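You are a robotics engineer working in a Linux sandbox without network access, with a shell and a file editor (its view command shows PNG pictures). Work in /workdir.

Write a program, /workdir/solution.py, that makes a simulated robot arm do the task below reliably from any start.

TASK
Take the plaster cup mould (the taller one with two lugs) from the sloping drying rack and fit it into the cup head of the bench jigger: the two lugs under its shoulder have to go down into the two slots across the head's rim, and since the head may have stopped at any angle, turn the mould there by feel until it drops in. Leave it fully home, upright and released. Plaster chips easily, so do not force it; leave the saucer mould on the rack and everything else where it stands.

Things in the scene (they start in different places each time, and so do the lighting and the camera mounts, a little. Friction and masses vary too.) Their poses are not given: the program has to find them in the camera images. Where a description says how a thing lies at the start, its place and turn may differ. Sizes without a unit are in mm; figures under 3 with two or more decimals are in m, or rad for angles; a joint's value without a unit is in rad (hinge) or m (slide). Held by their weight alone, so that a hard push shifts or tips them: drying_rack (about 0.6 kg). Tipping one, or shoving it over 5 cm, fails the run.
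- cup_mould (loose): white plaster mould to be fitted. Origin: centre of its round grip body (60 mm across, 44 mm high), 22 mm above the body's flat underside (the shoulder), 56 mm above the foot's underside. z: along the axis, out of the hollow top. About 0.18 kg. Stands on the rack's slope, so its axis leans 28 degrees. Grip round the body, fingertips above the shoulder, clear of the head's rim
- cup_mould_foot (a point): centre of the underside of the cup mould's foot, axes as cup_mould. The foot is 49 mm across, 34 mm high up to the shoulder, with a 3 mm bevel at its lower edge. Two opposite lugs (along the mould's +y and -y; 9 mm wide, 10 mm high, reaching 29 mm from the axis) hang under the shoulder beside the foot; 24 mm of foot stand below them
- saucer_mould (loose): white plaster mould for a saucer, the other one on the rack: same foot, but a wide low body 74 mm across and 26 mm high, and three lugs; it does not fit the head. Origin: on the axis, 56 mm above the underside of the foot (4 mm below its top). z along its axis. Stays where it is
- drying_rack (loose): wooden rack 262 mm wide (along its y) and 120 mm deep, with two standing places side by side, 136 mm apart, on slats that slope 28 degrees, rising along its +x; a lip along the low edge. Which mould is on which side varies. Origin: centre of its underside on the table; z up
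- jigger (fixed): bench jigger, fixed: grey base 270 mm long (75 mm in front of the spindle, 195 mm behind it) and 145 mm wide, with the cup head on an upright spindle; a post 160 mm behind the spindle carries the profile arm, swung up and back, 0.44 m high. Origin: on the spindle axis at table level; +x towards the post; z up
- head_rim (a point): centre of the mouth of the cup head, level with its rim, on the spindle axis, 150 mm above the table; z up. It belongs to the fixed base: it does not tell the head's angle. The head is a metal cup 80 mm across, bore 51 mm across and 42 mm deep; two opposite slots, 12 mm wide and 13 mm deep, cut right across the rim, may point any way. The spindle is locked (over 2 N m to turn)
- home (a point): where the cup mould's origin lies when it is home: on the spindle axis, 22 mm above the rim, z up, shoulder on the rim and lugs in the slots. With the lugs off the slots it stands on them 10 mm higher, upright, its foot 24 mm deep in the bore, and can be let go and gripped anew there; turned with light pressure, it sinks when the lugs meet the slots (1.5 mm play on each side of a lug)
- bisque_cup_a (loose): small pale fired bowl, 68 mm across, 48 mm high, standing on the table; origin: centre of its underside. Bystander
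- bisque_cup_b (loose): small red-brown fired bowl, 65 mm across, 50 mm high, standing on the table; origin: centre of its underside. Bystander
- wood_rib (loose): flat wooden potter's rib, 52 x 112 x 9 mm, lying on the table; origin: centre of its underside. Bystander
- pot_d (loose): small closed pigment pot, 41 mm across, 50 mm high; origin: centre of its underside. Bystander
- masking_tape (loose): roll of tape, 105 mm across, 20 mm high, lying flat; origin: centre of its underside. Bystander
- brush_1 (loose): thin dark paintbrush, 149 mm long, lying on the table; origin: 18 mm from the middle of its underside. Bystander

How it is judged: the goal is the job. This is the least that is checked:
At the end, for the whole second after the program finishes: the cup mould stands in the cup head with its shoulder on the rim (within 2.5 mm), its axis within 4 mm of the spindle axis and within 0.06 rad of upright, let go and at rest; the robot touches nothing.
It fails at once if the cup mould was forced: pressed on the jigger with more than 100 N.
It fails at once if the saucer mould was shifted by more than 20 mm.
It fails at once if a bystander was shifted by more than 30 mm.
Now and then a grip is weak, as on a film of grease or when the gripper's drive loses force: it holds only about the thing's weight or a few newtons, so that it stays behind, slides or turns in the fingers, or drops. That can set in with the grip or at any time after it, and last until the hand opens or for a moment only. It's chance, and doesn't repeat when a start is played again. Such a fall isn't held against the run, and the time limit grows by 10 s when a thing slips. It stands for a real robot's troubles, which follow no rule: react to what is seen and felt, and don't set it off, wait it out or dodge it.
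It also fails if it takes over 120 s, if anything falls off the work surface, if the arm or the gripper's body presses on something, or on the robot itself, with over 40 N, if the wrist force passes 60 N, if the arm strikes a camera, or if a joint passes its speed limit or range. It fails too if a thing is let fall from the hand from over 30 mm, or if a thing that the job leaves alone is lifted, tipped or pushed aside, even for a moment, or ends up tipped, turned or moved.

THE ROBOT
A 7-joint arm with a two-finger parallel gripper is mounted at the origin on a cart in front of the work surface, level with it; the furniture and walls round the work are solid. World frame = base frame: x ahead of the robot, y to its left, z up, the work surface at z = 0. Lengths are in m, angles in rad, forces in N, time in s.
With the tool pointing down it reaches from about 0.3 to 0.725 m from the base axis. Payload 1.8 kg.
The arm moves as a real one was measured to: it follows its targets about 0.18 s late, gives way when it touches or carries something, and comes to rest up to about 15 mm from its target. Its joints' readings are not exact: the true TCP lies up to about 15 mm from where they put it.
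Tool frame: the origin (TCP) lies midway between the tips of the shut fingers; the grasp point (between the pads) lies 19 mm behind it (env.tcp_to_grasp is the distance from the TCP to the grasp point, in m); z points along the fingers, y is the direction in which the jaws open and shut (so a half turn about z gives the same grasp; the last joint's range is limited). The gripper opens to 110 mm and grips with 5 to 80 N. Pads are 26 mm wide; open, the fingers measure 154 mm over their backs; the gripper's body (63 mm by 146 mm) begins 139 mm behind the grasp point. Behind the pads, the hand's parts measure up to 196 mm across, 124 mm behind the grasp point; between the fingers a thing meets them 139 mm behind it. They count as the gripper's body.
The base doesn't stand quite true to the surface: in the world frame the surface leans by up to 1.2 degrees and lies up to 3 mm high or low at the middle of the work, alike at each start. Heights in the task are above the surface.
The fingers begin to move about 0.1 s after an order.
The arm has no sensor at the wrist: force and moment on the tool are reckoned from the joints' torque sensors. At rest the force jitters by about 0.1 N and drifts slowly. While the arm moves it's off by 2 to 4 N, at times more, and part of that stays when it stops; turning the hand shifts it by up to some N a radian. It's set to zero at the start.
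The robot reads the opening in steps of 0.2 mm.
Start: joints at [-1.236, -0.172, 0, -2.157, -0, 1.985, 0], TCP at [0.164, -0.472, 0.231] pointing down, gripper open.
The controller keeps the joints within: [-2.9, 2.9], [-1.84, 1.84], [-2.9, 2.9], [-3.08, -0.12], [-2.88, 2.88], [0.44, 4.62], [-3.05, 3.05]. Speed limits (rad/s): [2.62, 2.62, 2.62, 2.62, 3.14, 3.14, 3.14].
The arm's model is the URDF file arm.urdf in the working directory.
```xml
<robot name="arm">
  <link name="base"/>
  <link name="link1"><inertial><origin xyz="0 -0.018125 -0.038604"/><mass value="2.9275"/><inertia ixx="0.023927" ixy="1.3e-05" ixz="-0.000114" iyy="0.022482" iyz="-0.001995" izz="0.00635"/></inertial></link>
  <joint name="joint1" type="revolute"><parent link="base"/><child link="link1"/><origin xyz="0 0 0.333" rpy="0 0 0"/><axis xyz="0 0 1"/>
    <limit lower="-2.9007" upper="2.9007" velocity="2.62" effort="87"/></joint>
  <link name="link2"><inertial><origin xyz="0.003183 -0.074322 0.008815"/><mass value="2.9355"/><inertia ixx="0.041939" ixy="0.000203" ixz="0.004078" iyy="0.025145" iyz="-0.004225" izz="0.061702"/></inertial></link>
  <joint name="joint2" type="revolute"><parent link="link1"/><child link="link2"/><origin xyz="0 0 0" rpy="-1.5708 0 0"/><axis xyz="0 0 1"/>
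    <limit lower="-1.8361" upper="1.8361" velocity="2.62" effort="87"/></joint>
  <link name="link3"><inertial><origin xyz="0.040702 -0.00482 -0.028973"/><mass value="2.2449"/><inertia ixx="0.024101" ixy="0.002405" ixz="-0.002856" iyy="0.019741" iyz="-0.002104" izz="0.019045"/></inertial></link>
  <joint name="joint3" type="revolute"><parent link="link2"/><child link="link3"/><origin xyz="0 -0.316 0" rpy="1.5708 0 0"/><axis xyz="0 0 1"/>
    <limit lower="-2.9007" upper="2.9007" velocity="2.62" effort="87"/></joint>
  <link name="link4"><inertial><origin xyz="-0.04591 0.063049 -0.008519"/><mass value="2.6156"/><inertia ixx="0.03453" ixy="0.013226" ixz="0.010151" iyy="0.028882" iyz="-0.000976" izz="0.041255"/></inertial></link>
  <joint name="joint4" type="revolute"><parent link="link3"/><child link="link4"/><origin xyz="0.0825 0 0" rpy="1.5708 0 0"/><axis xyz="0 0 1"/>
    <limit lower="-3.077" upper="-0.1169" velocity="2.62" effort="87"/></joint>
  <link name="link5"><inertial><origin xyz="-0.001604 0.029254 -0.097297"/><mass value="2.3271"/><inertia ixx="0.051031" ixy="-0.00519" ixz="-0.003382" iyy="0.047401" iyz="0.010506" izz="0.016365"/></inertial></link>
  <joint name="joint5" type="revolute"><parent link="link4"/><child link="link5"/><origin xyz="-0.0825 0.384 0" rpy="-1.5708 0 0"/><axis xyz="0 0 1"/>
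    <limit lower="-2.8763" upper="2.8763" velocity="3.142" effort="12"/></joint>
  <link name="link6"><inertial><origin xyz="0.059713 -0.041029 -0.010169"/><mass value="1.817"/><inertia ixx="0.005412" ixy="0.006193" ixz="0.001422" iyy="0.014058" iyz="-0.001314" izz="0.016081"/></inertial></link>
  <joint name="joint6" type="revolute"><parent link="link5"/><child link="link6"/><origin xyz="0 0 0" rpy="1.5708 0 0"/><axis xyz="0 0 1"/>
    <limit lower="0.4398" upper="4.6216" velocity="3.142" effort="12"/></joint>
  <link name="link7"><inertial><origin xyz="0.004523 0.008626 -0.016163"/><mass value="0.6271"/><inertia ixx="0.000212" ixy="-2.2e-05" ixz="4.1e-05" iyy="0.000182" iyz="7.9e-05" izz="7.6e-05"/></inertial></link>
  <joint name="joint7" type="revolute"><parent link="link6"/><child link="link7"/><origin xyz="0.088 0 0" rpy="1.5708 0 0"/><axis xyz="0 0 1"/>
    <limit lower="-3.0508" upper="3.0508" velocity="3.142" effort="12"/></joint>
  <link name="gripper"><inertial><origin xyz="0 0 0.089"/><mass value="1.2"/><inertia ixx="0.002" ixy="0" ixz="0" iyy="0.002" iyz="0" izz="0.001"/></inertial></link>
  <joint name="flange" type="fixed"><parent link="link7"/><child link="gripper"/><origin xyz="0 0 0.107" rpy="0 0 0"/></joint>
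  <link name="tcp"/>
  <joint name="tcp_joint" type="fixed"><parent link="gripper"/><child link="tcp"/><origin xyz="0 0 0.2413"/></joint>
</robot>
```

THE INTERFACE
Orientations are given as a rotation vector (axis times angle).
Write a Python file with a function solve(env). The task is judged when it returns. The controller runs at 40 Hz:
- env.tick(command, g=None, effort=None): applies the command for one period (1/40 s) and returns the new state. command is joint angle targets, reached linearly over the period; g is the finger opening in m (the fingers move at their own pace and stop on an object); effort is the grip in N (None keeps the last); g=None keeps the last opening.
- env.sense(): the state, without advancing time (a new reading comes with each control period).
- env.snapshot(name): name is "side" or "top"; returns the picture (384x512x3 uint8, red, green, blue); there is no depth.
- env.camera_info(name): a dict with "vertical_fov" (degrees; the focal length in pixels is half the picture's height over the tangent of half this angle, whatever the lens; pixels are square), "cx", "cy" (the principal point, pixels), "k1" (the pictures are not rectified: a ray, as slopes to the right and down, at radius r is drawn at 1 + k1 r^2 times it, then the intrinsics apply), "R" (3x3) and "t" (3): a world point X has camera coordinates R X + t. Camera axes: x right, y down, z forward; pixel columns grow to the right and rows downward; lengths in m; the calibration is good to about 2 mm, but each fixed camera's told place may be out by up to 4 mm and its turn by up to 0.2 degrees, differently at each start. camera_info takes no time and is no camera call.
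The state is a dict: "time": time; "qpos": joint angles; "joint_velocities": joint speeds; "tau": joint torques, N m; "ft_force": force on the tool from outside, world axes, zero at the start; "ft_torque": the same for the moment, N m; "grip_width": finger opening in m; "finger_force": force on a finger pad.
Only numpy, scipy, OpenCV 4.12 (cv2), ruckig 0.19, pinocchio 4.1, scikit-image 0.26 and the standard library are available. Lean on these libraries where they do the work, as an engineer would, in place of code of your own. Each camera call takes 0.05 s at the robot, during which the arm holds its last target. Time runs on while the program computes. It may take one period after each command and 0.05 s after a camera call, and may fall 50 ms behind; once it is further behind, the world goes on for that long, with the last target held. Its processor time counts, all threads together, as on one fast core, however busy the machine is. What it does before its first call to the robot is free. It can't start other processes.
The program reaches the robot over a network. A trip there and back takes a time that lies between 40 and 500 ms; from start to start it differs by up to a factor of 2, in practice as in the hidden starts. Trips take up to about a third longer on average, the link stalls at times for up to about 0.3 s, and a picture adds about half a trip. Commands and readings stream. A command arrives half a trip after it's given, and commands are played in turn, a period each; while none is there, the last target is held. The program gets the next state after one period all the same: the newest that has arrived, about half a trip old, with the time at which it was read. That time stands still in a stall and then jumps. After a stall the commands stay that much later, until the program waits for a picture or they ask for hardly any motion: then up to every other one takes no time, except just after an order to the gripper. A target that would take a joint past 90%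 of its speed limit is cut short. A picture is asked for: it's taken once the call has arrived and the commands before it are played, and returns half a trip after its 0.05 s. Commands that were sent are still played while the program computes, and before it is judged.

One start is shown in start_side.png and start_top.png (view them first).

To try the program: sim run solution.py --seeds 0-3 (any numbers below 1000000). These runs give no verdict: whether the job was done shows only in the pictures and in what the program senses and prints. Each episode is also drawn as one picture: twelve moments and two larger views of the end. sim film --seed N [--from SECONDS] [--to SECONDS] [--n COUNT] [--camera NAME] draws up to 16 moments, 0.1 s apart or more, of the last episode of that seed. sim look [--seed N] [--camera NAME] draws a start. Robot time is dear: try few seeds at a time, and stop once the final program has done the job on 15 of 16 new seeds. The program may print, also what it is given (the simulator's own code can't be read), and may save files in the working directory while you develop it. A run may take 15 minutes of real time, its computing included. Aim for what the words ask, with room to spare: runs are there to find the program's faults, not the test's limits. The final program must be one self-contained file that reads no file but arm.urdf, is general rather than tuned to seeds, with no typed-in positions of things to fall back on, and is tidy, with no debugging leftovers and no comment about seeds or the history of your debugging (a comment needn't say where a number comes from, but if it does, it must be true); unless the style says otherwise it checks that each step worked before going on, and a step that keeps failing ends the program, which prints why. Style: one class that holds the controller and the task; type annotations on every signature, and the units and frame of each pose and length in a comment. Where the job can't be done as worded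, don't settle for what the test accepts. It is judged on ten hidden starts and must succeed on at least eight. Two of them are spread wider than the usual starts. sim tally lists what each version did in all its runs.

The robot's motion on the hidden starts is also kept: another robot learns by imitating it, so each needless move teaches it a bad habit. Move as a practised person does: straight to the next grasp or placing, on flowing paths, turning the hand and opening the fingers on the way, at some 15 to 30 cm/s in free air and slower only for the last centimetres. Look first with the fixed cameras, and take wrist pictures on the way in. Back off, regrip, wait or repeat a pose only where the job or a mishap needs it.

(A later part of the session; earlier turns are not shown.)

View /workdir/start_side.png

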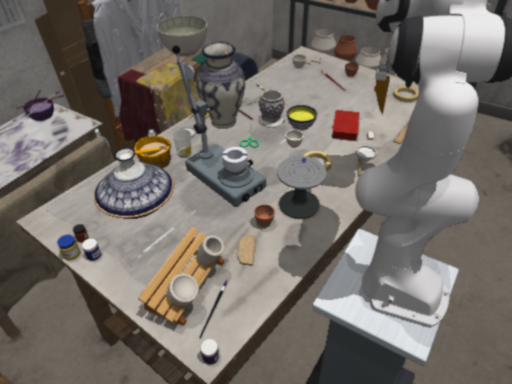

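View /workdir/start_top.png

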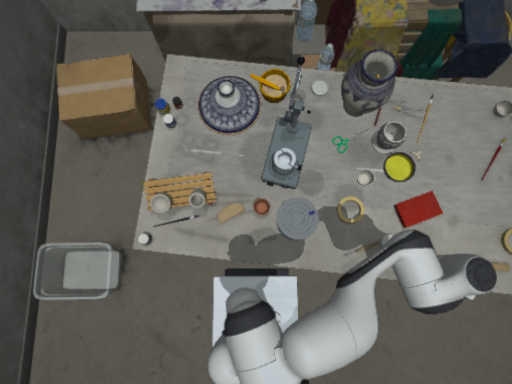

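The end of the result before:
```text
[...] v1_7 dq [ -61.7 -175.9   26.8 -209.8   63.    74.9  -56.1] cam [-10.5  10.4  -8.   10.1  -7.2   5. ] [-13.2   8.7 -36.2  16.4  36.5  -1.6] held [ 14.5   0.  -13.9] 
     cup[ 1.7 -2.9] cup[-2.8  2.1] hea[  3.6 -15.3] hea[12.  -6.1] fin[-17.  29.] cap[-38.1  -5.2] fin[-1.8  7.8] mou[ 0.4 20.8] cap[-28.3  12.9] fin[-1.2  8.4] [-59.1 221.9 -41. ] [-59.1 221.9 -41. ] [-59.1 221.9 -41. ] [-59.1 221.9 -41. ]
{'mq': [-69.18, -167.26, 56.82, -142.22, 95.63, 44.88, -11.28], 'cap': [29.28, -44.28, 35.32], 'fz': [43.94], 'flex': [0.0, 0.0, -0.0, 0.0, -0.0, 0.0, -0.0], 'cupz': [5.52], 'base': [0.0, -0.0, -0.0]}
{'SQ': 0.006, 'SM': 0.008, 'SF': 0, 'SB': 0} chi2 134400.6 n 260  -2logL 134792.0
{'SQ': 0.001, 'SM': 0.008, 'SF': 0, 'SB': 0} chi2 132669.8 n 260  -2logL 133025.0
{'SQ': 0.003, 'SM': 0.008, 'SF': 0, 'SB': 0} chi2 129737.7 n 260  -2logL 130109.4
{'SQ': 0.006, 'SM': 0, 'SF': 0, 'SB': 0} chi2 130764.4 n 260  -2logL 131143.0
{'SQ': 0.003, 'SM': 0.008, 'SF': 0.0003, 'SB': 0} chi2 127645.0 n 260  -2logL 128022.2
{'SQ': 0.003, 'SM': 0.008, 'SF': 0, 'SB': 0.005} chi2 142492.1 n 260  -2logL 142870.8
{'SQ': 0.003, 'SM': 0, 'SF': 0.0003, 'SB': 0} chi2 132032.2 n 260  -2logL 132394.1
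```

```bash
cd /workdir; sed -i "s/ok=(h<-.014)&(v>.4)/ok=(h<-.014)\&(v>.4)\&np.array([np.linalg.norm((f.hand(L[i]['qpos']).translation-f.estimate['head'])[:2])<.02 for i in k])/" dev/obs.py; python dev/obs.py && python dev/glob_fit.py
```

```text
e1_5 18 False
v0_3 18 True
v0_4 12 False
v0_5 12 False
v1_4 10 True
v1_5 10 True
v1_6 10 True
v1_7 10 False
e1_5 dq [ 2.1  3.6 -1.  -1.4  0.8  7.4 -0.3] cam [-0.   1.7  0.3 -0.6 -0.3 -0.7] [ 0.1 -0.  -0.1 -1.   0.4  0.6] held  
     cup[ 0.  -0.1] cup[-0.1 -0. ] hea[-0.1  0.3] hea[0.1 0.1] fin[ 0.1 -0. ] cap[-0.7  0.2] fin[ 0.2 -0.1] cap[0.2 0. ] fin[ 0. -0.] cap[ 0.2 -0. ] fin[0.  0.2] cap[ 0.4 -0.2] fin[-0.1  0.2] cap[-0.  -0.3] fin[0.  0.2] cap[-0.1 -0.2] fin[-0.1  0. ] cap[ 0.  -0.2]
v0_3 dq [ 1.1 -1.7  1.5 -0.  -2.  -3.8 -0.1] cam [ 0.   0.2 -0.8  0.9  0.1 -0.2] [ 0.1  0.8 -0.2 -0.1  0.4 -0.1] held [  0.6   0.  -16.6] 
     cup[-0.1 -0. ] cup[-0.   0.1] hea[-0. -0.] hea[-0. -0.] fin[-0.1  0.4] cap[0. 0.] fin[ 0.3 -0. ] cap[0.2 0.1] fin[ 0.2 -0.8] cap[ 0.2 -0.3] fin[ 0.1 -0.9] cap[ 0.1 -0. ] fin[-0.1  0.2] cap[ 0.1 -0. ] fin[-0.1  0.3] cap[ 0.1 -0.1] fin[0.1 0.7] cap[-0.2  0.1] [ 0.3 -0.4 -0.2] [-0.6 -0.  -0.1] [-0.6 -0.  -0.1] [-1.1 -0.3 -1.2]
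v0_4 dq [-1.6 -2.5 -1.  -4.   3.2 -2.2 -0.1] cam [-0.3  0.   1.2 -0.6 -0.9 -0.6] [ 1.2 -0.8  0.4 -0.9 -0.4  1.1] held [  0.4   0.  -14.5] 
     cup[0. 0.] cup[-0.1 -0.1] hea[-0.2 -0. ] hea[0.1 0.2] fin[-0.   0.1] cap[0.1 0.1] fin[ 0.4 -0.5] cap[-0.1  0.1] fin[0.2 0.1] cap[-0.   0.1] fin[-0.1 -0.2] cap[-0.  -0.1]
v0_5 dq [ 2.1  3.6 -1.  -1.4  0.8  7.4 -0.3] cam [-0.   1.7  0.3 -0.6 -0.3 -0.7] [ 0.1 -0.  -0.1 -1.   0.4  0.6] held [ -0.4   0.  -12.1] 
     cup[ 0.  -0.1] cup[-0.1 -0. ] hea[-0.1  0.3] hea[0.1 0.1] fin[-0.1  0. ] cap[ 0.1 -0.3] fin[ 0.4 -0.3] cap[ 0.1 -0.4] fin[-0.  -0.4] cap[-0.1 -0.2] fin[-0.  -0.5] cap[-0.2 -0.2]
v1_4 dq [-1.6 -2.5 -1.  -4.   3.2 -2.2 -0.1] cam [-0.3  0.   1.2 -0.6 -0.9 -0.6] [ 1.2 -0.8  0.4 -0.9 -0.4  1.1] held [  0.7   0.  -13.1] 
     cup[0. 0.] cup[-0.1 -0.1] hea[-0.2 -0. ] hea[0.1 0.2] fin[-0.   0.1] cap[0.1 0. ] fin[0.1 0.3] mou[ 0.2 -0.1] cap[-0.3 -0. ] fin[-0.1  0.2] [ 0.6 -0.7  0. ] [ 0.3 -1.1  0. ] [ 0.2 -0.6  0. ] [-0.7 -0.4 -0.8]
v1_5 dq [ 2.1  3.6 -1.  -1.4  0.8  7.4 -0.3] cam [-0.   1.7  0.3 -0.6 -0.3 -0.7] [ 0.1 -0.  -0.1 -1.   0.4  0.6] held [ -0.8   0.  -11.1] 
     cup[ 0.  -0.1] cup[-0.1 -0. ] hea[-0.1  0.3] hea[0.1 0.1] fin[0.  0.2] cap[ 0.1 -0.1] fin[0.2 0.2] mou[-0.1 -1.3] cap[-0.1  0.4] fin[ 0.1 -0.1] [ 2.2 -2.8  3. ] [ 2.3 -2.8  2.4] [ 2.4 -2.8  1.6] [ 2.4 -2.7  0.7]
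v1_6 dq [ 0.6  0.3  0.6  2.3  0.  -3.2 -0. ] cam [-0.3 -0.   0.2 -0.3 -0.1  0.3] [ 0.3  0.1 -0.6 -0.3 -0.1 -0.3] held [-1.2  0.  -9.9] 
     cup[ 0.  -0.3] cup[-0.2  0.2] hea[0.  0.1] hea[ 0.1 -0.1] fin[-0.2  0.3] cap[ 0.1 -0. ] fin[-0.  -0.1] mou[0.2 0.3] cap[ 0.2 -0.2] fin[-0.1 -0.2] [0.5 0.4 0.6] [-0.2  0.6  0.6] [-0.4  0.2  0.6] [-0.8 -0.1 -0.2]
v1_7 dq [-0.8  1.1  1.4 -2.1  1.7  0.7 -0. ] cam [-0.5  0.2  0.2 -0.1 -0.4 -0.2] [-0.  -0.  -0.2  0.5 -0.   0.3] held [ -1.3   0.  -15.1] 
     cup[-0. -0.] cup[-0.  -0.1] hea[-0.   0.1] hea[ 0.1 -0. ] fin[ 0.2 -0.1] cap[0.  0.4] fin[0.1 0.2] mou[ 0.2 -0.4] cap[-0.1  0.2] fin[-0.4  0.2]
{'mq': [2.31, 1.44, 2.7, -9.25, 6.66, -1.9, -0.93], 'cap': [1.06, -0.19, -2.18], 'fz': [-3.52], 'flex': [0.0, 0.0, 0.0, -0.0, -0.0, 0.0, -0.0], 'cupz': [-1.25], 'base': [-0.0, 0.0, 0.0]}
{'SQ': 0.006, 'SM': 0.008, 'SF': 0, 'SB': 0} chi2 173.4 n 248  -2logL 553.3
{'SQ': 0.001, 'SM': 0.008, 'SF': 0, 'SB': 0} chi2 191.1 n 248  -2logL 537.0
{'SQ': 0.003, 'SM': 0.008, 'SF': 0, 'SB': 0} chi2 181.0 n 248  -2logL 542.5
{'SQ': 0.006, 'SM': 0, 'SF': 0, 'SB': 0} chi2 192.0 n 248  -2logL 562.2
{'SQ': 0.003, 'SM': 0.008, 'SF': 0.0003, 'SB': 0} chi2 170.8 n 248  -2logL 537.1
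{'SQ': 0.003, 'SM': 0.008, 'SF': 0, 'SB': 0.005} chi2 171.7 n 248  -2logL 540.2
{'SQ': 0.003, 'SM': 0, 'SF': 0.0003, 'SB': 0} chi2 190.2 n 248  -2logL 545.2
```

```bash
cd /workdir; python - <<'E'
s=open('solution.py').read()
a=s.index("    def finger_outline")
s=s[:a]+'''    def find_slots(self, pictures: dict[str, Array]) -> float:
        """Bearing (rad, world frame, up to a half turn) along which the rim's brightness is broken."""
        count, breaks = 120, 0.0
        for camera, picture in pictures.items():
            circles = np.array([self.arc(radius, 0.0, count=count)[0] for radius in (0.030, 0.033, 0.036)])
            pixels = self.project(camera, circles @ self.upright(0.0).T + self.estimate["head"])
            rim = self.sample(picture, pixels).mean(axis=(0, 2))
            breaks += 1 - rim / ndimage.grey_closing(rim, 15, mode="wrap")
        folded = ndimage.uniform_filter1d(breaks[:count // 2] + breaks[count // 2:], 7, mode="wrap")
        return (folded.argmax() + 0.5) * 2 * np.pi / count

'''+s[a:]
open('solution.py','w').write(s)
E
cat > /tmp/t.py <<'E'
import sys;sys.path[:0]=['/workdir/dev']
import off
from ana import *
T=[];sl={}
for k in range(20):
    d=load(k)[0];f=S.MouldFitter(off.Env(d));p={c:f.look(c) for c in S.CAMERAS};f.find_mould(p);f.find_head(p);f.reconcile();a=sl[k]=f.find_slots(p)
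    for c in p:
        u=f.project(c,f.estimate['head']);t=crop(d[c],u,16,6)
        for r in(-.046,-.033,.033,.046):cv2.circle(t,tuple(np.round((f.project(c,f.estimate['head']+r*np.array([np.cos(a),np.sin(a),0]))-u)*6+96).astype(int).tolist()),2,(255,0,0),-1)
        T.append(t)
cv2.imwrite('/tmp/a.png',np.vstack([np.hstack(T[i*10:i*10+10]) for i in range(4)])[...,::-1])
for n in('v0_3','v1_4','v1_6'):
    L=[l for l in rd(n)['log'] if abs(l['joint_velocities'][6])>.4 and l['finger_force']>2 and fk(l['qpos'])[0][2]<.19];z=np.array([fk(l['qpos'])[0][2] for l in L]);i=np.argmax(z<np.median(z)-.001);R=fk(L[i]['qpos'])[1]
    print(n,'lug - jaw',np.degrees(f.wrap(sl[int(n[3:])]-np.arctan2(R[1,1],R[0,1]),np.pi)))
E
python /tmp/t.py
```

View /tmp/a.png

```text
v0_3 lug - jaw -35.96911255972979
v1_4 lug - jaw 1.167452080306288
v1_6 lug - jaw -57.77201636203252
```

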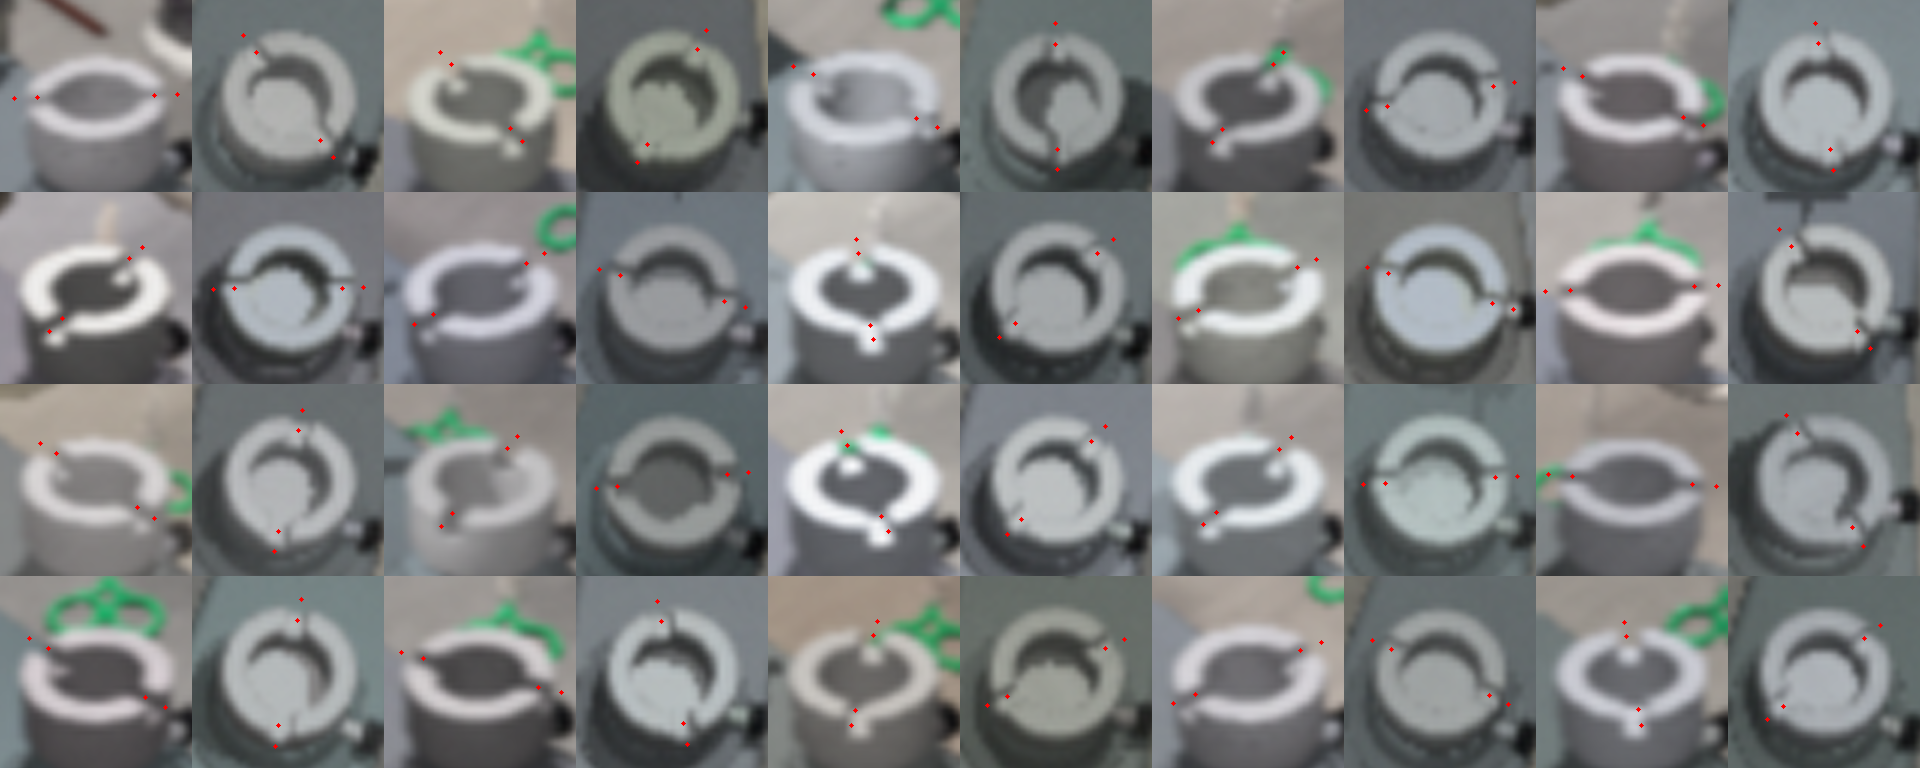

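```bash
cd /workdir; sed -i "s/and fk(l\['qpos'\])\[0\]\[2\]<.19\]/and fk(l['qpos'])[0][2]<.19 and fk(l['qpos'])[0][1]<-.05]/" /tmp/t.py; python /tmp/t.py
```

```text
v0_3 lug - jaw -3.3024334936040978
v1_4 lug - jaw 1.167452080306288
v1_6 lug - jaw 0.09417009939919839
```

```bash
cd /workdir; python - <<'E'
s=open('solution.py').read()
def rep(a,b,n=1):
    global s
    assert s.count(a)>=1,a
    s=s.replace(a,b)
def between(a,b,new):
    global s
    i=s.index(a);j=s.index(b,i);s=s[:i]+new+s[j:]
rep('''PERIOD = 1 / 40''','''Step = Callable[[], "Step | None"]  # a step of the task gives the next, or None when all is done

PERIOD = 1 / 40''')
rep("both n x 3, in one frame\n\n","both n x 3, in one frame\n")
rep('''REACH = (''','''READING_ERROR = np.array([2.3, 1.4, 2.7, -9.2, 6.7, -1.9, -0.9]) * 1e-3  # rad, true angle less reading, typically
REACH = (''')
rep('self.expect("joints", np.zeros(7), np.full(7, 0.006))','self.expect("joints", READING_ERROR, np.full(7, 0.003))')
rep('CUP_PLACE = np.array([-0.0515, 0.068, 0.120])','CUP_PLACE = np.array([-0.0515, 0.068, 0.119])')
rep("CAP_CENTRE, CAP_RADIUS = np.array([0.0, 0.0, -0.418]), 0.033","FINGER_END = -0.0035  # where the wedge is seen to end, along z\nCAP_CENTRE, CAP_RADIUS = np.array([0.0, 0.0, -0.420]), 0.033")
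rep("corners = np.array([[x, side * (gap + y), z] for","corners = np.array([[x, side * (gap + y), z + FINGER_END] for")
rep("points[shown, 2] > -1e-6","points[shown, 2] > FINGER_END - 1e-6")
rep("TURN_RATE = 0.7  # rad/s","TURN_RATES = (0.35, 0.7)  # rad/s, near where the slots are expected and beyond\nLEAD = 0.2  # rad, by which the lugs are set down short of the slots")
rep("LUG_HEIGHT = 0.010","LUG_HEIGHT = 0.010\nON_LUGS = SOLE - SHOULDER + LUG_HEIGHT  # the sole's height above the rim while the lugs stand on it")
rep('''        self.evidence: list[Callable[[], Array]] = []  # each gives misfits, in its own spreads''','''        self.evidence: list[tuple[str, Callable[[], Array]]] = []  # an unknown, and misfits in spreads''')
rep('''        self.mould_turn = np.eye(3) ''','''        self.start_joints = self.reference.copy()  # rad; here the arm hides nothing
        self.start_pictures: dict[str, Array] = {}
        self.slots = 0.0  # rad, the slots' bearing in the world frame
        self.pitch = 0.0  # rad, of the hand from the mould's axis in the grasp that is planned
        self.entry_yaw = 0.0  # rad, about the spindle, with which the mould is to go in
        self.way_round = 1.0  # the sign of the turn about the spindle that leads on to the slots
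        self.mould_turn = np.eye(3) ''')
between('    def expect(','    def reconcile','''    def expect(self, name: str, value: Array, spread: Sequence[float] | Array) -> None:
        """Sets up an unknown afresh, with the value and the spread expected of it."""
        self.estimate[name] = np.array(value, float)
        self.priors[name] = (np.array(value, float), np.asarray(spread))
        self.evidence = [item for item in self.evidence if item[0] != name]

    def sighted(self, name: str, camera: str, point: Callable[[], Array], shift: Array, spread: float) -> None:
        """Notes, as evidence on an unknown, that a point (world frame, m) shows a shift (px) off its place."""
        pixel = self.project(camera, point()) + shift
        self.evidence.append((name, lambda: (self.project(camera, point()) - pixel) / spread))

''')
rep("item() for item in self.evidence","item() for _, item in self.evidence")
rep('self.sighted(camera, lambda: self.mould()','self.sighted("mould", camera, lambda: self.mould()')
rep('self.sighted(camera, lambda: self.estimate["head"]','self.sighted("head", camera, lambda: self.estimate["head"]')
rep('self.sighted("side", lambda: self.hand(joints)','self.sighted("joints", "side", lambda: self.hand(joints)')
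rep('self.sighted("top", lambda: self.hand(joints).act(CAP_CENTRE), shift, 0.8)','self.sighted("joints", "top", lambda: self.hand(joints).act(CAP_CENTRE), shift, 0.6)')
between('    def find_mould(','        rack = self.find_rack','''    def find_on_rack(self, pictures: dict[str, Array]) -> bool:
        """Finds which place on the rack holds the cup mould, if any, and notes where its top shows."""
''')
between('''        if min(fit[1] for fit in fits.values()) < 0.3:''','    def find_head','''        if min(fit[1] for fit in fits.values()) < 0.95:
            return False
        self.place_mould(self.shifted(cup, -TOP * cup.rotation[:, 2]), [0.05, 0.05, 0.0012])
        for camera, (shift, _) in fits.items():
            self.sighted("mould", camera, lambda: self.mould().act(TOP * Z), shift, 0.2)
        return True

''')
rep("if quality < 0.6:\n            raise RuntimeError(\"the jigger","if quality < 1.1:\n            raise RuntimeError(\"the jigger")
rep('''    def mould(self)''','''    def place_mould(self, pose: pin.SE3, spread: Sequence[float]) -> None:
        """Forgets where the mould was and expects it at a pose, give or take a spread (world frame, m)."""
        self.mould_turn = pose.rotation.copy()
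        self.expect("mould", pose.translation, spread)
        self.expect("slip", np.zeros(3), [0.0007, 0.001, 0.015])

    def mould(self)''')
between('    def fit_held','def solve','''    def sight_held(self, picture: Array) -> None:
        """Notes where the held mould shows in a side picture; it may have slid or swung in the fingers."""
        hand, joints, held = self.hand(), np.array(self.state["qpos"]), self.held()
        outline = self.mould_outline("side", hand * held)
        clear = 1 - cv2.dilate(self.finger_colour(picture), np.ones((5, 5), np.uint8))
        usual = np.array([0.005, 0.005, 0.08])  # m along the hand's x and z, rad of pitch

        def poses(slips: Array) -> tuple[Array, Array]:
            turns = hand.rotation @ Rotation.from_rotvec(slips[..., 2:] * Y).as_matrix() @ held.rotation
            return turns, (held.translation + slips[..., :2] @ [X, Z]) @ hand.rotation.T + hand.translation

        def score(slips: Array) -> Array:
            pixels, normals = self.trace("side", outline, *poses(slips))
            weights = self.sample(clear, pixels)
            strength = (self.edge_strength(picture, pixels, normals) * weights).sum(axis=-1) / (weights.sum(axis=-1) + 10)
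            return strength - 0.15 * np.tanh(((slips / usual) ** 2).sum(axis=-1) / 4)

        slip, quality = self.search(score, [0, 0.012, 0], [0.0125, 0.021, 0.48], [11, 15, 13])
        if quality < 0.6:
            return
        seen = pin.SE3(*poses(slip))
        if (np.abs(slip) > usual).any():
            self.expect("slip", self.estimate["slip"] + slip, [0.004, 0.008, 0.08])
        for point in (0.01 * Z, -0.045 * Z):
            def shown(point: Array = point) -> Array:
                return (self.hand(joints) * self.held()).act(point)

            self.sighted("mould", "side", shown, self.project("side", seen.act(point)) - self.project("side", shown()), 0.45)

    def height_in_head(self, picture: Array) -> float | None:
        """How far (m) above home a side picture shows the mould in the head; None if it is not there."""
        home = pin.SE3(self.upright(0.0), self.estimate["head"] - SHOULDER * UP)
        eye = home.actInv(self.eye("side"))
        across = np.cross(Z, eye) / np.linalg.norm(eye[:2])
        outline = self.join(self.arc(BODY_RADIUS, TOP), self.arc(HOLLOW_RADIUS, TOP, count=32),
                            *(self.line(side * BODY_RADIUS * across - 0.01 * Z, side * BODY_RADIUS * across + TOP * Z, 8) for side in (-1, 1)))

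        def score(offsets: Array) -> Array:
            origins = home.translation + offsets @ [across, Z] @ home.rotation.T
            return self.edge_strength(picture, *self.trace("side", outline, home.rotation, origins)).mean(axis=-1)

        (_, height), quality = self.search(score, [0, 0.005], [0.002, 0.01], [3, 21], 3)
        self.mark(f"height {height:.4f} {quality:.2f}")
        return float(height) if quality > 0.55 else None

    # ------------------------------------------------------------------ the task

    def gripping(self) -> bool:
        """Whether the fingers are on the mould's body."""
        return abs(self.state["grip_width"] - 0.059) < 0.005

    def close(self) -> bool:
        """Closes the fingers; returns whether they hold the mould's body."""
        self.opening, self.effort = 0.0, CARRY_GRIP
        self.wait(lambda: self.state["finger_force"] > 0.5 and self.state["grip_width"] < 0.064, 2.0)
        self.grasp_joints = np.array(self.state["qpos"])
        return self.gripping()

    def let_go(self) -> None:
        """Stops pressing and opens the fingers."""
        self.push, self.opening = np.zeros(3), AJAR
        if not self.wait(lambda: self.state["grip_width"] > 0.066, 3.0):
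            raise RuntimeError("the fingers do not open")

    def grasp_pose(self, pitch: float) -> pin.SE3:
        """Hand pose (world frame, m) round the mould's body, pitched (rad) from its axis about the jaws."""
        turn = pin.exp3(pitch * Y) @ pin.exp3(np.pi * X)
        height = self.env.tcp_to_grasp * np.cos(pitch) + FINGER_HALF_WIDTH * abs(np.sin(pitch)) - GRIP_DEPTH
        return self.mould() * pin.SE3(turn, height * Z + turn @ Z * self.env.tcp_to_grasp)

    def over_head(self, yaw: float, height: float) -> pin.SE3:
        """Hand pose (world frame, m) that holds the mould over the bore, its sole a height (m) above the rim."""
        return pin.SE3(self.upright(yaw), self.estimate["head"] + (height - SOLE) * UP) * self.held().inverse()

    def route(self, goal: Array) -> list[Array]:
        """Control points (world frame, m) for the TCP to swing round the base, above things, to a goal."""
        start = self.hand(self.reference).translation
        if np.linalg.norm((goal - start)[:2]) < 0.1:
            return []
        middle = (start + goal)[:2] / 2
        middle *= (np.linalg.norm(start[:2]) + np.linalg.norm(goal[:2])) / 2 / np.linalg.norm(middle)
        points = [point for point in (start, np.r_[middle, 0], goal) if point[2] < TRAVEL_HEIGHT - 0.04]
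        return [self.above_table(point, TRAVEL_HEIGHT) for point in points]

    def survey(self) -> Step:
        """Finds the mould, the head and its slots."""
        self.start_pictures = pictures = {camera: self.look(camera) for camera in CAMERAS}
        if not self.find_on_rack(pictures):
            raise RuntimeError("the cup mould is not to be seen on the rack")
        self.find_head(pictures)
        self.reconcile()
        self.slots = self.find_slots(pictures)
        return self.pick

    def pick(self) -> Step:
        """Grips the mould with the jaws level, as nearly along its axis as the elbow's range allows."""
        for pitch in np.radians(np.arange(0, 29, 4)):
            goal = self.grasp_pose(pitch)
            if self.reachable(goal, joints := self.posture(goal)):
                break
        else:
            raise RuntimeError("the cup mould is out of reach")
        ready = self.shifted(goal, 0.045 * UP)
        self.opening = OPEN
        self.follow(self.plan(self.nearest_joints(ready, joints), FAST, self.route(ready.translation)))
        self.sight_fingers(self.look("side"), self.hand().inverse() * self.mould())
        self.sight_cap(self.look("top"))
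        self.reconcile()
        self.opening = AJAR
        self.move(self.grasp_pose(pitch), 0.12)
        return self.carry if self.close() else self.recover

    def carry(self) -> Step:
        """Lifts the mould and brings it upright over the head, turning its lugs towards the slots."""
        sight = self.eye("side") - self.estimate["head"]
        facing = np.arctan2(sight[1], sight[0]) - np.pi / 2  # with the jaws along the line of sight, a slip shows best
        to_slots = self.wrap(self.slots - np.pi / 2 - facing, np.pi)  # on the rack the lugs lie along the jaws
        self.way_round = np.copysign(1.0, to_slots)
        self.entry_yaw = facing + to_slots - self.way_round * LEAD
        goal = self.over_head(np.clip(self.entry_yaw, facing - 0.7, facing + 0.7), HOVER)
        via = [self.above_table(self.hand(self.reference).translation, TRAVEL_HEIGHT + 0.04), goal.translation + 0.04 * UP]
        self.push = MOULD_WEIGHT * Z
        arrived = self.follow(self.plan(self.posture(goal), FAST, via), lambda: not self.gripping())
        return self.insert if arrived else self.recover

    def insert(self) -> Step:
        """Checks hand and mould against the head, and lowers the foot into the bore."""
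        picture = self.look("side")
        if not self.gripping():
            return self.recover
        self.sight_fingers(picture, self.held())
        self.sight_cap(self.look("top"))
        self.reconcile()
        self.sight_held(picture)
        self.reconcile()

        self.mark("aim")
        mouth, goal = (self.over_head(self.entry_yaw, height) for height in (0.012, ON_LUGS - 0.004))
        self.move(goal, 0.12, [mouth.translation + 0.012 * UP, mouth.translation], SLOW)
        self.settle()
        self.mark("down")
        if self.sole_height() > ON_LUGS / 2 and self.gripping() and not self.feel_for_bore():
            self.push = MOULD_WEIGHT * Z
            self.move(self.over_head(self.entry_yaw, HOVER), 0.12)
            return self.insert
        if not self.gripping():
            return self.recover
        held = self.held()
        if held.rotation[2, 2] > -np.cos(0.15) or held.translation[2] > 0.005:
            self.let_go()
            return self.regrip
        return self.turn

    def feel_for_bore(self) -> bool:
        """With the foot caught on the rim, slides it round in a widening circle until it sinks in."""
        rest = self.sole_height()
        middle = self.over_head(self.entry_yaw, rest)
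        self.push = -0.5 * PRESS * UP
        self.move(middle, 0.1)
        angle = 0.0
        while self.sole_height() > min(rest - 0.004, -0.007):
            radius = 0.003 + 0.0008 * angle
            if radius > 0.018 or not self.gripping():
                return False
            angle += min(0.035 / radius, 5.0) * PERIOD
            aside = radius * np.tanh(angle) * (pin.exp3(angle * Z) @ X)
            self.tick(self.nearest_joints(self.shifted(middle, aside), self.reference))
        felt = self.hand().translation + (ON_LUGS - 0.004 - self.sole_height()) * UP
        self.push = np.zeros(3)
        self.move(pin.SE3(middle.rotation, felt), SLOW)
        self.settle()
        self.mark("felt")
        return self.sole_height() < ON_LUGS / 2

    def regrip(self) -> Step:
        """Takes a fresh, straight grip on the mould that stands on its lugs in the head."""
        jaws = self.hand(self.reference).rotation[:, 1]
        yaw = np.arctan2(jaws[0], -jaws[1])
        self.place_mould(pin.SE3(self.upright(yaw), self.estimate["head"] + (ON_LUGS - SOLE) * UP), [0.001] * 3)
        goal = self.grasp_pose(0.0)
        self.follow(self.plan(self.nearest_joints(goal, self.reference), 0.15, self.route(goal.translation)))
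        return self.turn if self.close() else self.recover

    def turn(self) -> Step:
        """Turns the mould under light pressure until the lugs sink into the slots, and presses it home."""
        self.effort, self.push = TURN_GRIP, -PRESS * UP
        held, rest, idle = self.held(), self.sole_height(), self.state["ft_torque"] @ UP
        start = self.hand(self.reference) * held
        centre, felt = start.translation.copy(), (self.hand() * held).translation

        def turned(angle: float, origin: Array) -> pin.SE3:
            return pin.SE3(pin.exp3(angle * UP) @ start.rotation, origin) * held.inverse()

        def caught() -> bool:
            return self.sole_height() < rest - 0.0025 or abs(self.state["ft_torque"] @ UP - idle) > 0.55

        # The last joint turns against the hand's yaw. Where its range is short, the rest is swept on the way back.
        sweep, room = np.pi + 0.3, JOINT_HIGH[6] - 0.25
        far = np.clip(self.way_round * sweep, self.reference[6] - room, self.reference[6] + room)
        ends = [far] if abs(far) >= sweep else [far, far - self.way_round * sweep]
        angle = rate = 0.0
        while ends and not caught():
            left = ends[0] - angle
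            wanted = np.sign(left) * min(TURN_RATES[int(abs(angle) > 2.5 * LEAD)], np.sqrt(2 * abs(left)))
            rate += np.clip(wanted - rate, -2 * PERIOD, 2 * PERIOD)
            angle += rate * PERIOD
            centre += 0.2 * (felt - centre)
            self.sliding[:6] *= 0.5  # leaves the arm free to sink
            self.tick(self.nearest_joints(turned(angle, centre), self.reference - np.eye(7)[6] * rate * PERIOD))
            if abs(left) < 0.02:
                ends.pop(0)
        self.mark("caught")
        if ends:
            # The reference has run on while the news came back: ease the lugs off the slots' walls.
            behind = pin.log3(self.hand(self.reference).rotation @ self.hand().rotation.T) @ UP
            self.move(turned(angle - np.clip(behind, -0.08, 0.08), felt - LUG_HEIGHT * UP), SLOW)
            self.wait(lambda: self.sole_height() < rest - LUG_HEIGHT + 0.0007, 0.8)
        self.mark("home %.4f" % (rest - self.sole_height()))
        return self.release

    def release(self) -> Step | None:
        """Lets go, lifts the hand clear and checks in a picture that the mould is home."""
        self.let_go()
        self.move(self.shifted(self.hand(self.reference), 0.09 * UP), 0.2)
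        height = self.height_in_head(self.look("side"))
        if height is None:
            return self.recover
        return None if height < LUG_HEIGHT / 2 else self.regrip

    def recover(self) -> Step | None:
        """Finds the mould again after it has left the fingers."""
        self.let_go()
        raise RuntimeError("lost")

    def run(self) -> None:
        """Runs the steps until the mould is home; raises RuntimeError with the reason if it cannot."""
        tries: Counter[str] = Counter()
        step: Step | None = self.survey
        while step is not None:
            tries[step.__name__] += 1
            if tries[step.__name__] > TRIES or self.state["time"] > LAST_STEP_BY:
                raise RuntimeError(f"the mould is not home, and there are no tries or no time left to {step.__name__}")
            self.mark(step.__name__)
            step = step()

    def mark(self, tag: str) -> None:
        pass


''')
rep("from collections.abc","from collections import Counter\nfrom collections.abc")
rep("\n\nclass MouldFitter","TRIES = 4  # of any one step\nLAST_STEP_BY = 108.0  # s\n\n\nclass MouldFitter")
open('solution.py','w').write(s)
w=open('dev/wrap.py').read()
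w=w.replace("def sighted(s,c,p,shift,sp):print('   sight',c,np.round(shift,2));super().sighted(c,p,shift,sp)","def sighted(s,n,c,p,shift,sp):s.buf.append('%s/%s%s'%(n[0],c[0],np.round(shift,1)));super().sighted(n,c,p,shift,sp)")
w=w.replace("    marks=[]\n","    marks=[];buf=[]\n")
w=w.replace("print('  ',tag,'t=%.1f'%s.state['time'])","""x=''
        if 'slip' in s.estimate and s.gripping():
            x='sole %s'%np.round(1e3*((s.hand()*s.held()).act(S.SOLE*S.Z)-s.estimate['head']),1)
            if tag=='aim':x+=' held %s pitch %.2f'%(np.round(1e3*s.held().translation,1),np.arccos(-s.held().rotation[2,2]))
            if tag=='caught':j=s.hand().rotation[:,1];x+=' lug %.1f way %d'%(np.degrees(s.wrap(s.slots-np.arctan2(j[1],j[0]),np.pi)),s.way_round)
        if tag not in('survey','insert','release','turn'):print('%.1f'%s.state['time'],tag,x,*(s.buf if tag!='pick' else []));s.buf=[]""").replace("s.mould_turn.copy()));x=''","s.mould_turn.copy()))\n        x=''")
open('dev/wrap.py','w').write(w)
E
cat > /tmp/t.py <<'E'
import sys;sys.path[:0]=['/workdir/dev']
from ana import *
from rob import fk
import off
for k in (4,5,6,7):
    d=rd(f'v1_{k}');f=S.MouldFitter(Env(d));f.mark=print;f.survey();print(k);f.height_in_head(f.start_pictures['side']);f.env.k=6;f.height_in_head(f.look('side'))
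class E2(off.Env):
    tcp_to_grasp=.0189
    def tick(s,q,g,e):s.st=dict(s.st,qpos=s.f.reference.copy(),finger_force=9,grip_width=.058 if g==0 else g);s.Q.append((s.f.reference.copy(),q));return s.st
for k in range(20):
    e=E2(load(k)[0]);e.Q=[];f=e.f=S.MouldFitter(e);f.survey();f.sight_fingers=f.sight_cap=lambda *a:0;f.pick();n=len(e.Q);f.carry()
    Q=np.array([q for q,c in e.Q]);C=np.array([c for q,c in e.Q]);P=np.array([fk(q)[0] for q in Q]);v=np.linalg.norm(np.diff(P,axis=0),axis=1)*40
    w=np.linalg.norm(P[:,:2]-[.36,-.154],axis=1)<.15;h=np.linalg.norm(P[:,:2]-f.estimate['head'][:2],axis=1)<.11
    print(k,n/40,(len(Q)-n)/40,'vmax %.2f'%v.max(),'qd %.2f'%(abs(np.diff(C,axis=0)).max()*40),'q4 %.2f %.2f'%(Q[:,3].min(),C[:,3].min()),'wheel %.3f head %.3f'%(P[w,2].min(),P[h,2].min()),'pitch %.2f'%np.arccos(-f.held().rotation[2,2]),np.round(Q[n],2).tolist(),abs(np.diff(Q[:n],axis=0)).sum(0))
E
python /tmp/t.py
```

```text
4
height -0.0052 0.77
height -0.0008 1.37
5
height -0.0045 0.64
height 0.0102 1.52
6
height -0.0065 0.82
height 0.0003 1.32
7
height -0.0065 0.62
height 0.0155 0.45
0 4.3 2.325 vmax 0.28 qd 1.14 q4 -2.60 -2.63 wheel 0.239 head 0.252 pitch 0.00 [0.22, -0.01, -0.06, -2.6, 0.3, 3.07, -0.36] [1.4521 0.8013 0.2655 0.4568 0.298  1.091  0.6073]
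1 4.275 2.275 vmax 0.28 qd 1.18 q4 -2.86 -2.87 wheel 0.235 head 0.251 pitch 0.00 [0.37, -0.23, -0.12, -2.86, 0.19, 3.11, -0.28] [1.6016 0.9982 0.3295 0.7022 0.1919 1.129  0.5133]
2 4.85 2.95 vmax 0.28 qd 1.17 q4 -2.57 -2.58 wheel 0.243 head 0.243 pitch 0.00 [0.47, 0.05, -0.01, -2.46, -0.75, 2.92, 1.01] [1.7628 0.9226 0.308  0.5321 0.7647 0.9406 1.0222]
3 4.575 2.275 vmax 0.28 qd 1.02 q4 -2.50 -2.52 wheel 0.241 head 0.252 pitch 0.00 [0.24, 0.05, 0.01, -2.44, 0.8, 2.81, -1.28] [1.4739 0.829  0.2649 0.4267 0.7984 0.8235 1.4074]
4 4.525 2.55 vmax 0.28 qd 1.15 q4 -2.80 -2.83 wheel 0.240 head 0.251 pitch 0.00 [0.54, -0.18, -0.14, -2.8, 0.27, 3.1, -0.37] [1.7793 1.0545 0.3673 0.6449 0.2747 1.1208 0.6004]
5 4.475 2.625 vmax 0.28 qd 1.13 q4 -2.96 -2.97 wheel 0.238 head 0.252 pitch 0.00 [0.28, -0.33, 0.15, -2.96, -0.19, 3.11, 0.28] [1.7394 1.2086 0.3805 0.8    0.2188 1.1247 0.4057]
6 4.5 2.125 vmax 0.28 qd 1.02 q4 -2.47 -2.49 wheel 0.241 head 0.231 pitch 0.00 [0.16, 0.06, 0.03, -2.41, 0.79, 2.79, -1.3] [1.3961 0.7822 0.259  0.395  0.7881 0.8052 1.4208]
7 4.75 2.85 vmax 0.28 qd 1.17 q4 -2.84 -2.88 wheel 0.243 head 0.252 pitch 0.00 [0.28, -0.25, 0.29, -2.84, -0.5, 3.06, 0.71] [2.0221 1.2354 0.5178 0.7242 0.5234 1.0797 0.7109]
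8 4.5 2.325 vmax 0.28 qd 1.25 q4 -2.60 -2.63 wheel 0.241 head 0.242 pitch 0.00 [0.4, -0.03, -0.09, -2.59, 0.66, 3.0, -0.85] [1.6323 0.8934 0.3145 0.4828 0.6647 1.0188 1.0097]
9 4.325 2.225 vmax 0.28 qd 1.17 q4 -2.80 -2.82 wheel 0.236 head 0.251 pitch 0.00 [0.12, -0.17, 0.1, -2.8, -0.18, 3.11, 0.2] [1.5514 0.9673 0.3386 0.6463 0.2134 1.1313 0.4454]
10 4.025 2.6 vmax 0.28 qd 1.18 q4 -2.95 -2.97 wheel 0.221 head 0.252 pitch 0.07 [0.01, -0.43, 0.18, -2.95, -0.31, 2.92, 0.62] [1.4659 0.9814 0.3071 0.7983 0.3238 0.9366 0.6171]
11 4.075 1.85 vmax 0.28 qd 1.17 q4 -2.50 -2.53 wheel 0.235 head 0.208 pitch 0.00 [-0.03, 0.0, -0.02, -2.49, 0.81, 2.83, -1.27] [1.2037 0.6368 0.2354 0.3409 0.8052 0.8494 1.3676]
12 4.025 2.1 vmax 0.28 qd 1.17 q4 -2.81 -2.85 wheel 0.221 head 0.252 pitch 0.00 [0.31, -0.28, -0.28, -2.81, 0.7, 2.91, -1.18] [1.5484 0.8284 0.4313 0.6572 0.7025 0.9328 1.2746]
13 4.4 2.325 vmax 0.28 qd 1.32 q4 -2.64 -2.68 wheel 0.239 head 0.252 pitch 0.00 [0.4, -0.06, -0.13, -2.63, 0.65, 3.02, -0.83] [1.6389 0.8834 0.3459 0.4967 0.6519 1.0351 0.9848]
14 4.575 3.05 vmax 0.28 qd 1.29 q4 -2.70 -2.72 wheel 0.241 head 0.252 pitch 0.00 [0.17, -0.11, 0.17, -2.67, -0.72, 3.01, 0.9] [1.7754 0.9867 0.4217 0.5871 0.7338 1.025  0.9127]
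15 4.675 3.2 vmax 0.28 qd 1.16 q4 -2.74 -2.76 wheel 0.242 head 0.252 pitch 0.00 [0.36, -0.19, 0.19, -2.72, -0.84, 2.85, 1.32] [1.8874 1.0482 0.3877 0.6358 0.8486 0.8645 1.3221]
16 4.425 2.875 vmax 0.28 qd 1.14 q4 -2.85 -2.88 wheel 0.239 head 0.252 pitch 0.00 [0.05, -0.27, 0.3, -2.85, -0.53, 3.05, 0.77] [1.8075 1.0778 0.5049 0.6942 0.5496 1.0672 0.7718]
17 4.35 2.3 vmax 0.28 qd 1.23 q4 -2.79 -2.82 wheel 0.237 head 0.251 pitch 0.00 [0.52, -0.19, -0.22, -2.79, 0.45, 3.08, -0.61] [1.7586 0.9707 0.4215 0.6329 0.4472 1.0949 0.7675]
18 4.5 2.15 vmax 0.28 qd 1.28 q4 -2.60 -2.63 wheel 0.240 head 0.233 pitch 0.00 [0.41, -0.05, -0.1, -2.59, 0.77, 2.94, -1.06] [1.6437 0.8908 0.3279 0.4823 0.7703 0.96   1.1972]
19 5.025 2.675 vmax 0.28 qd 1.04 q4 -2.55 -2.57 wheel 0.242 head 0.251 pitch 0.00 [0.58, 0.1, -0.06, -2.41, -0.68, 2.93, 0.91] [1.8352 0.9722 0.3373 0.5544 0.6954 0.9501 0.9665]
```

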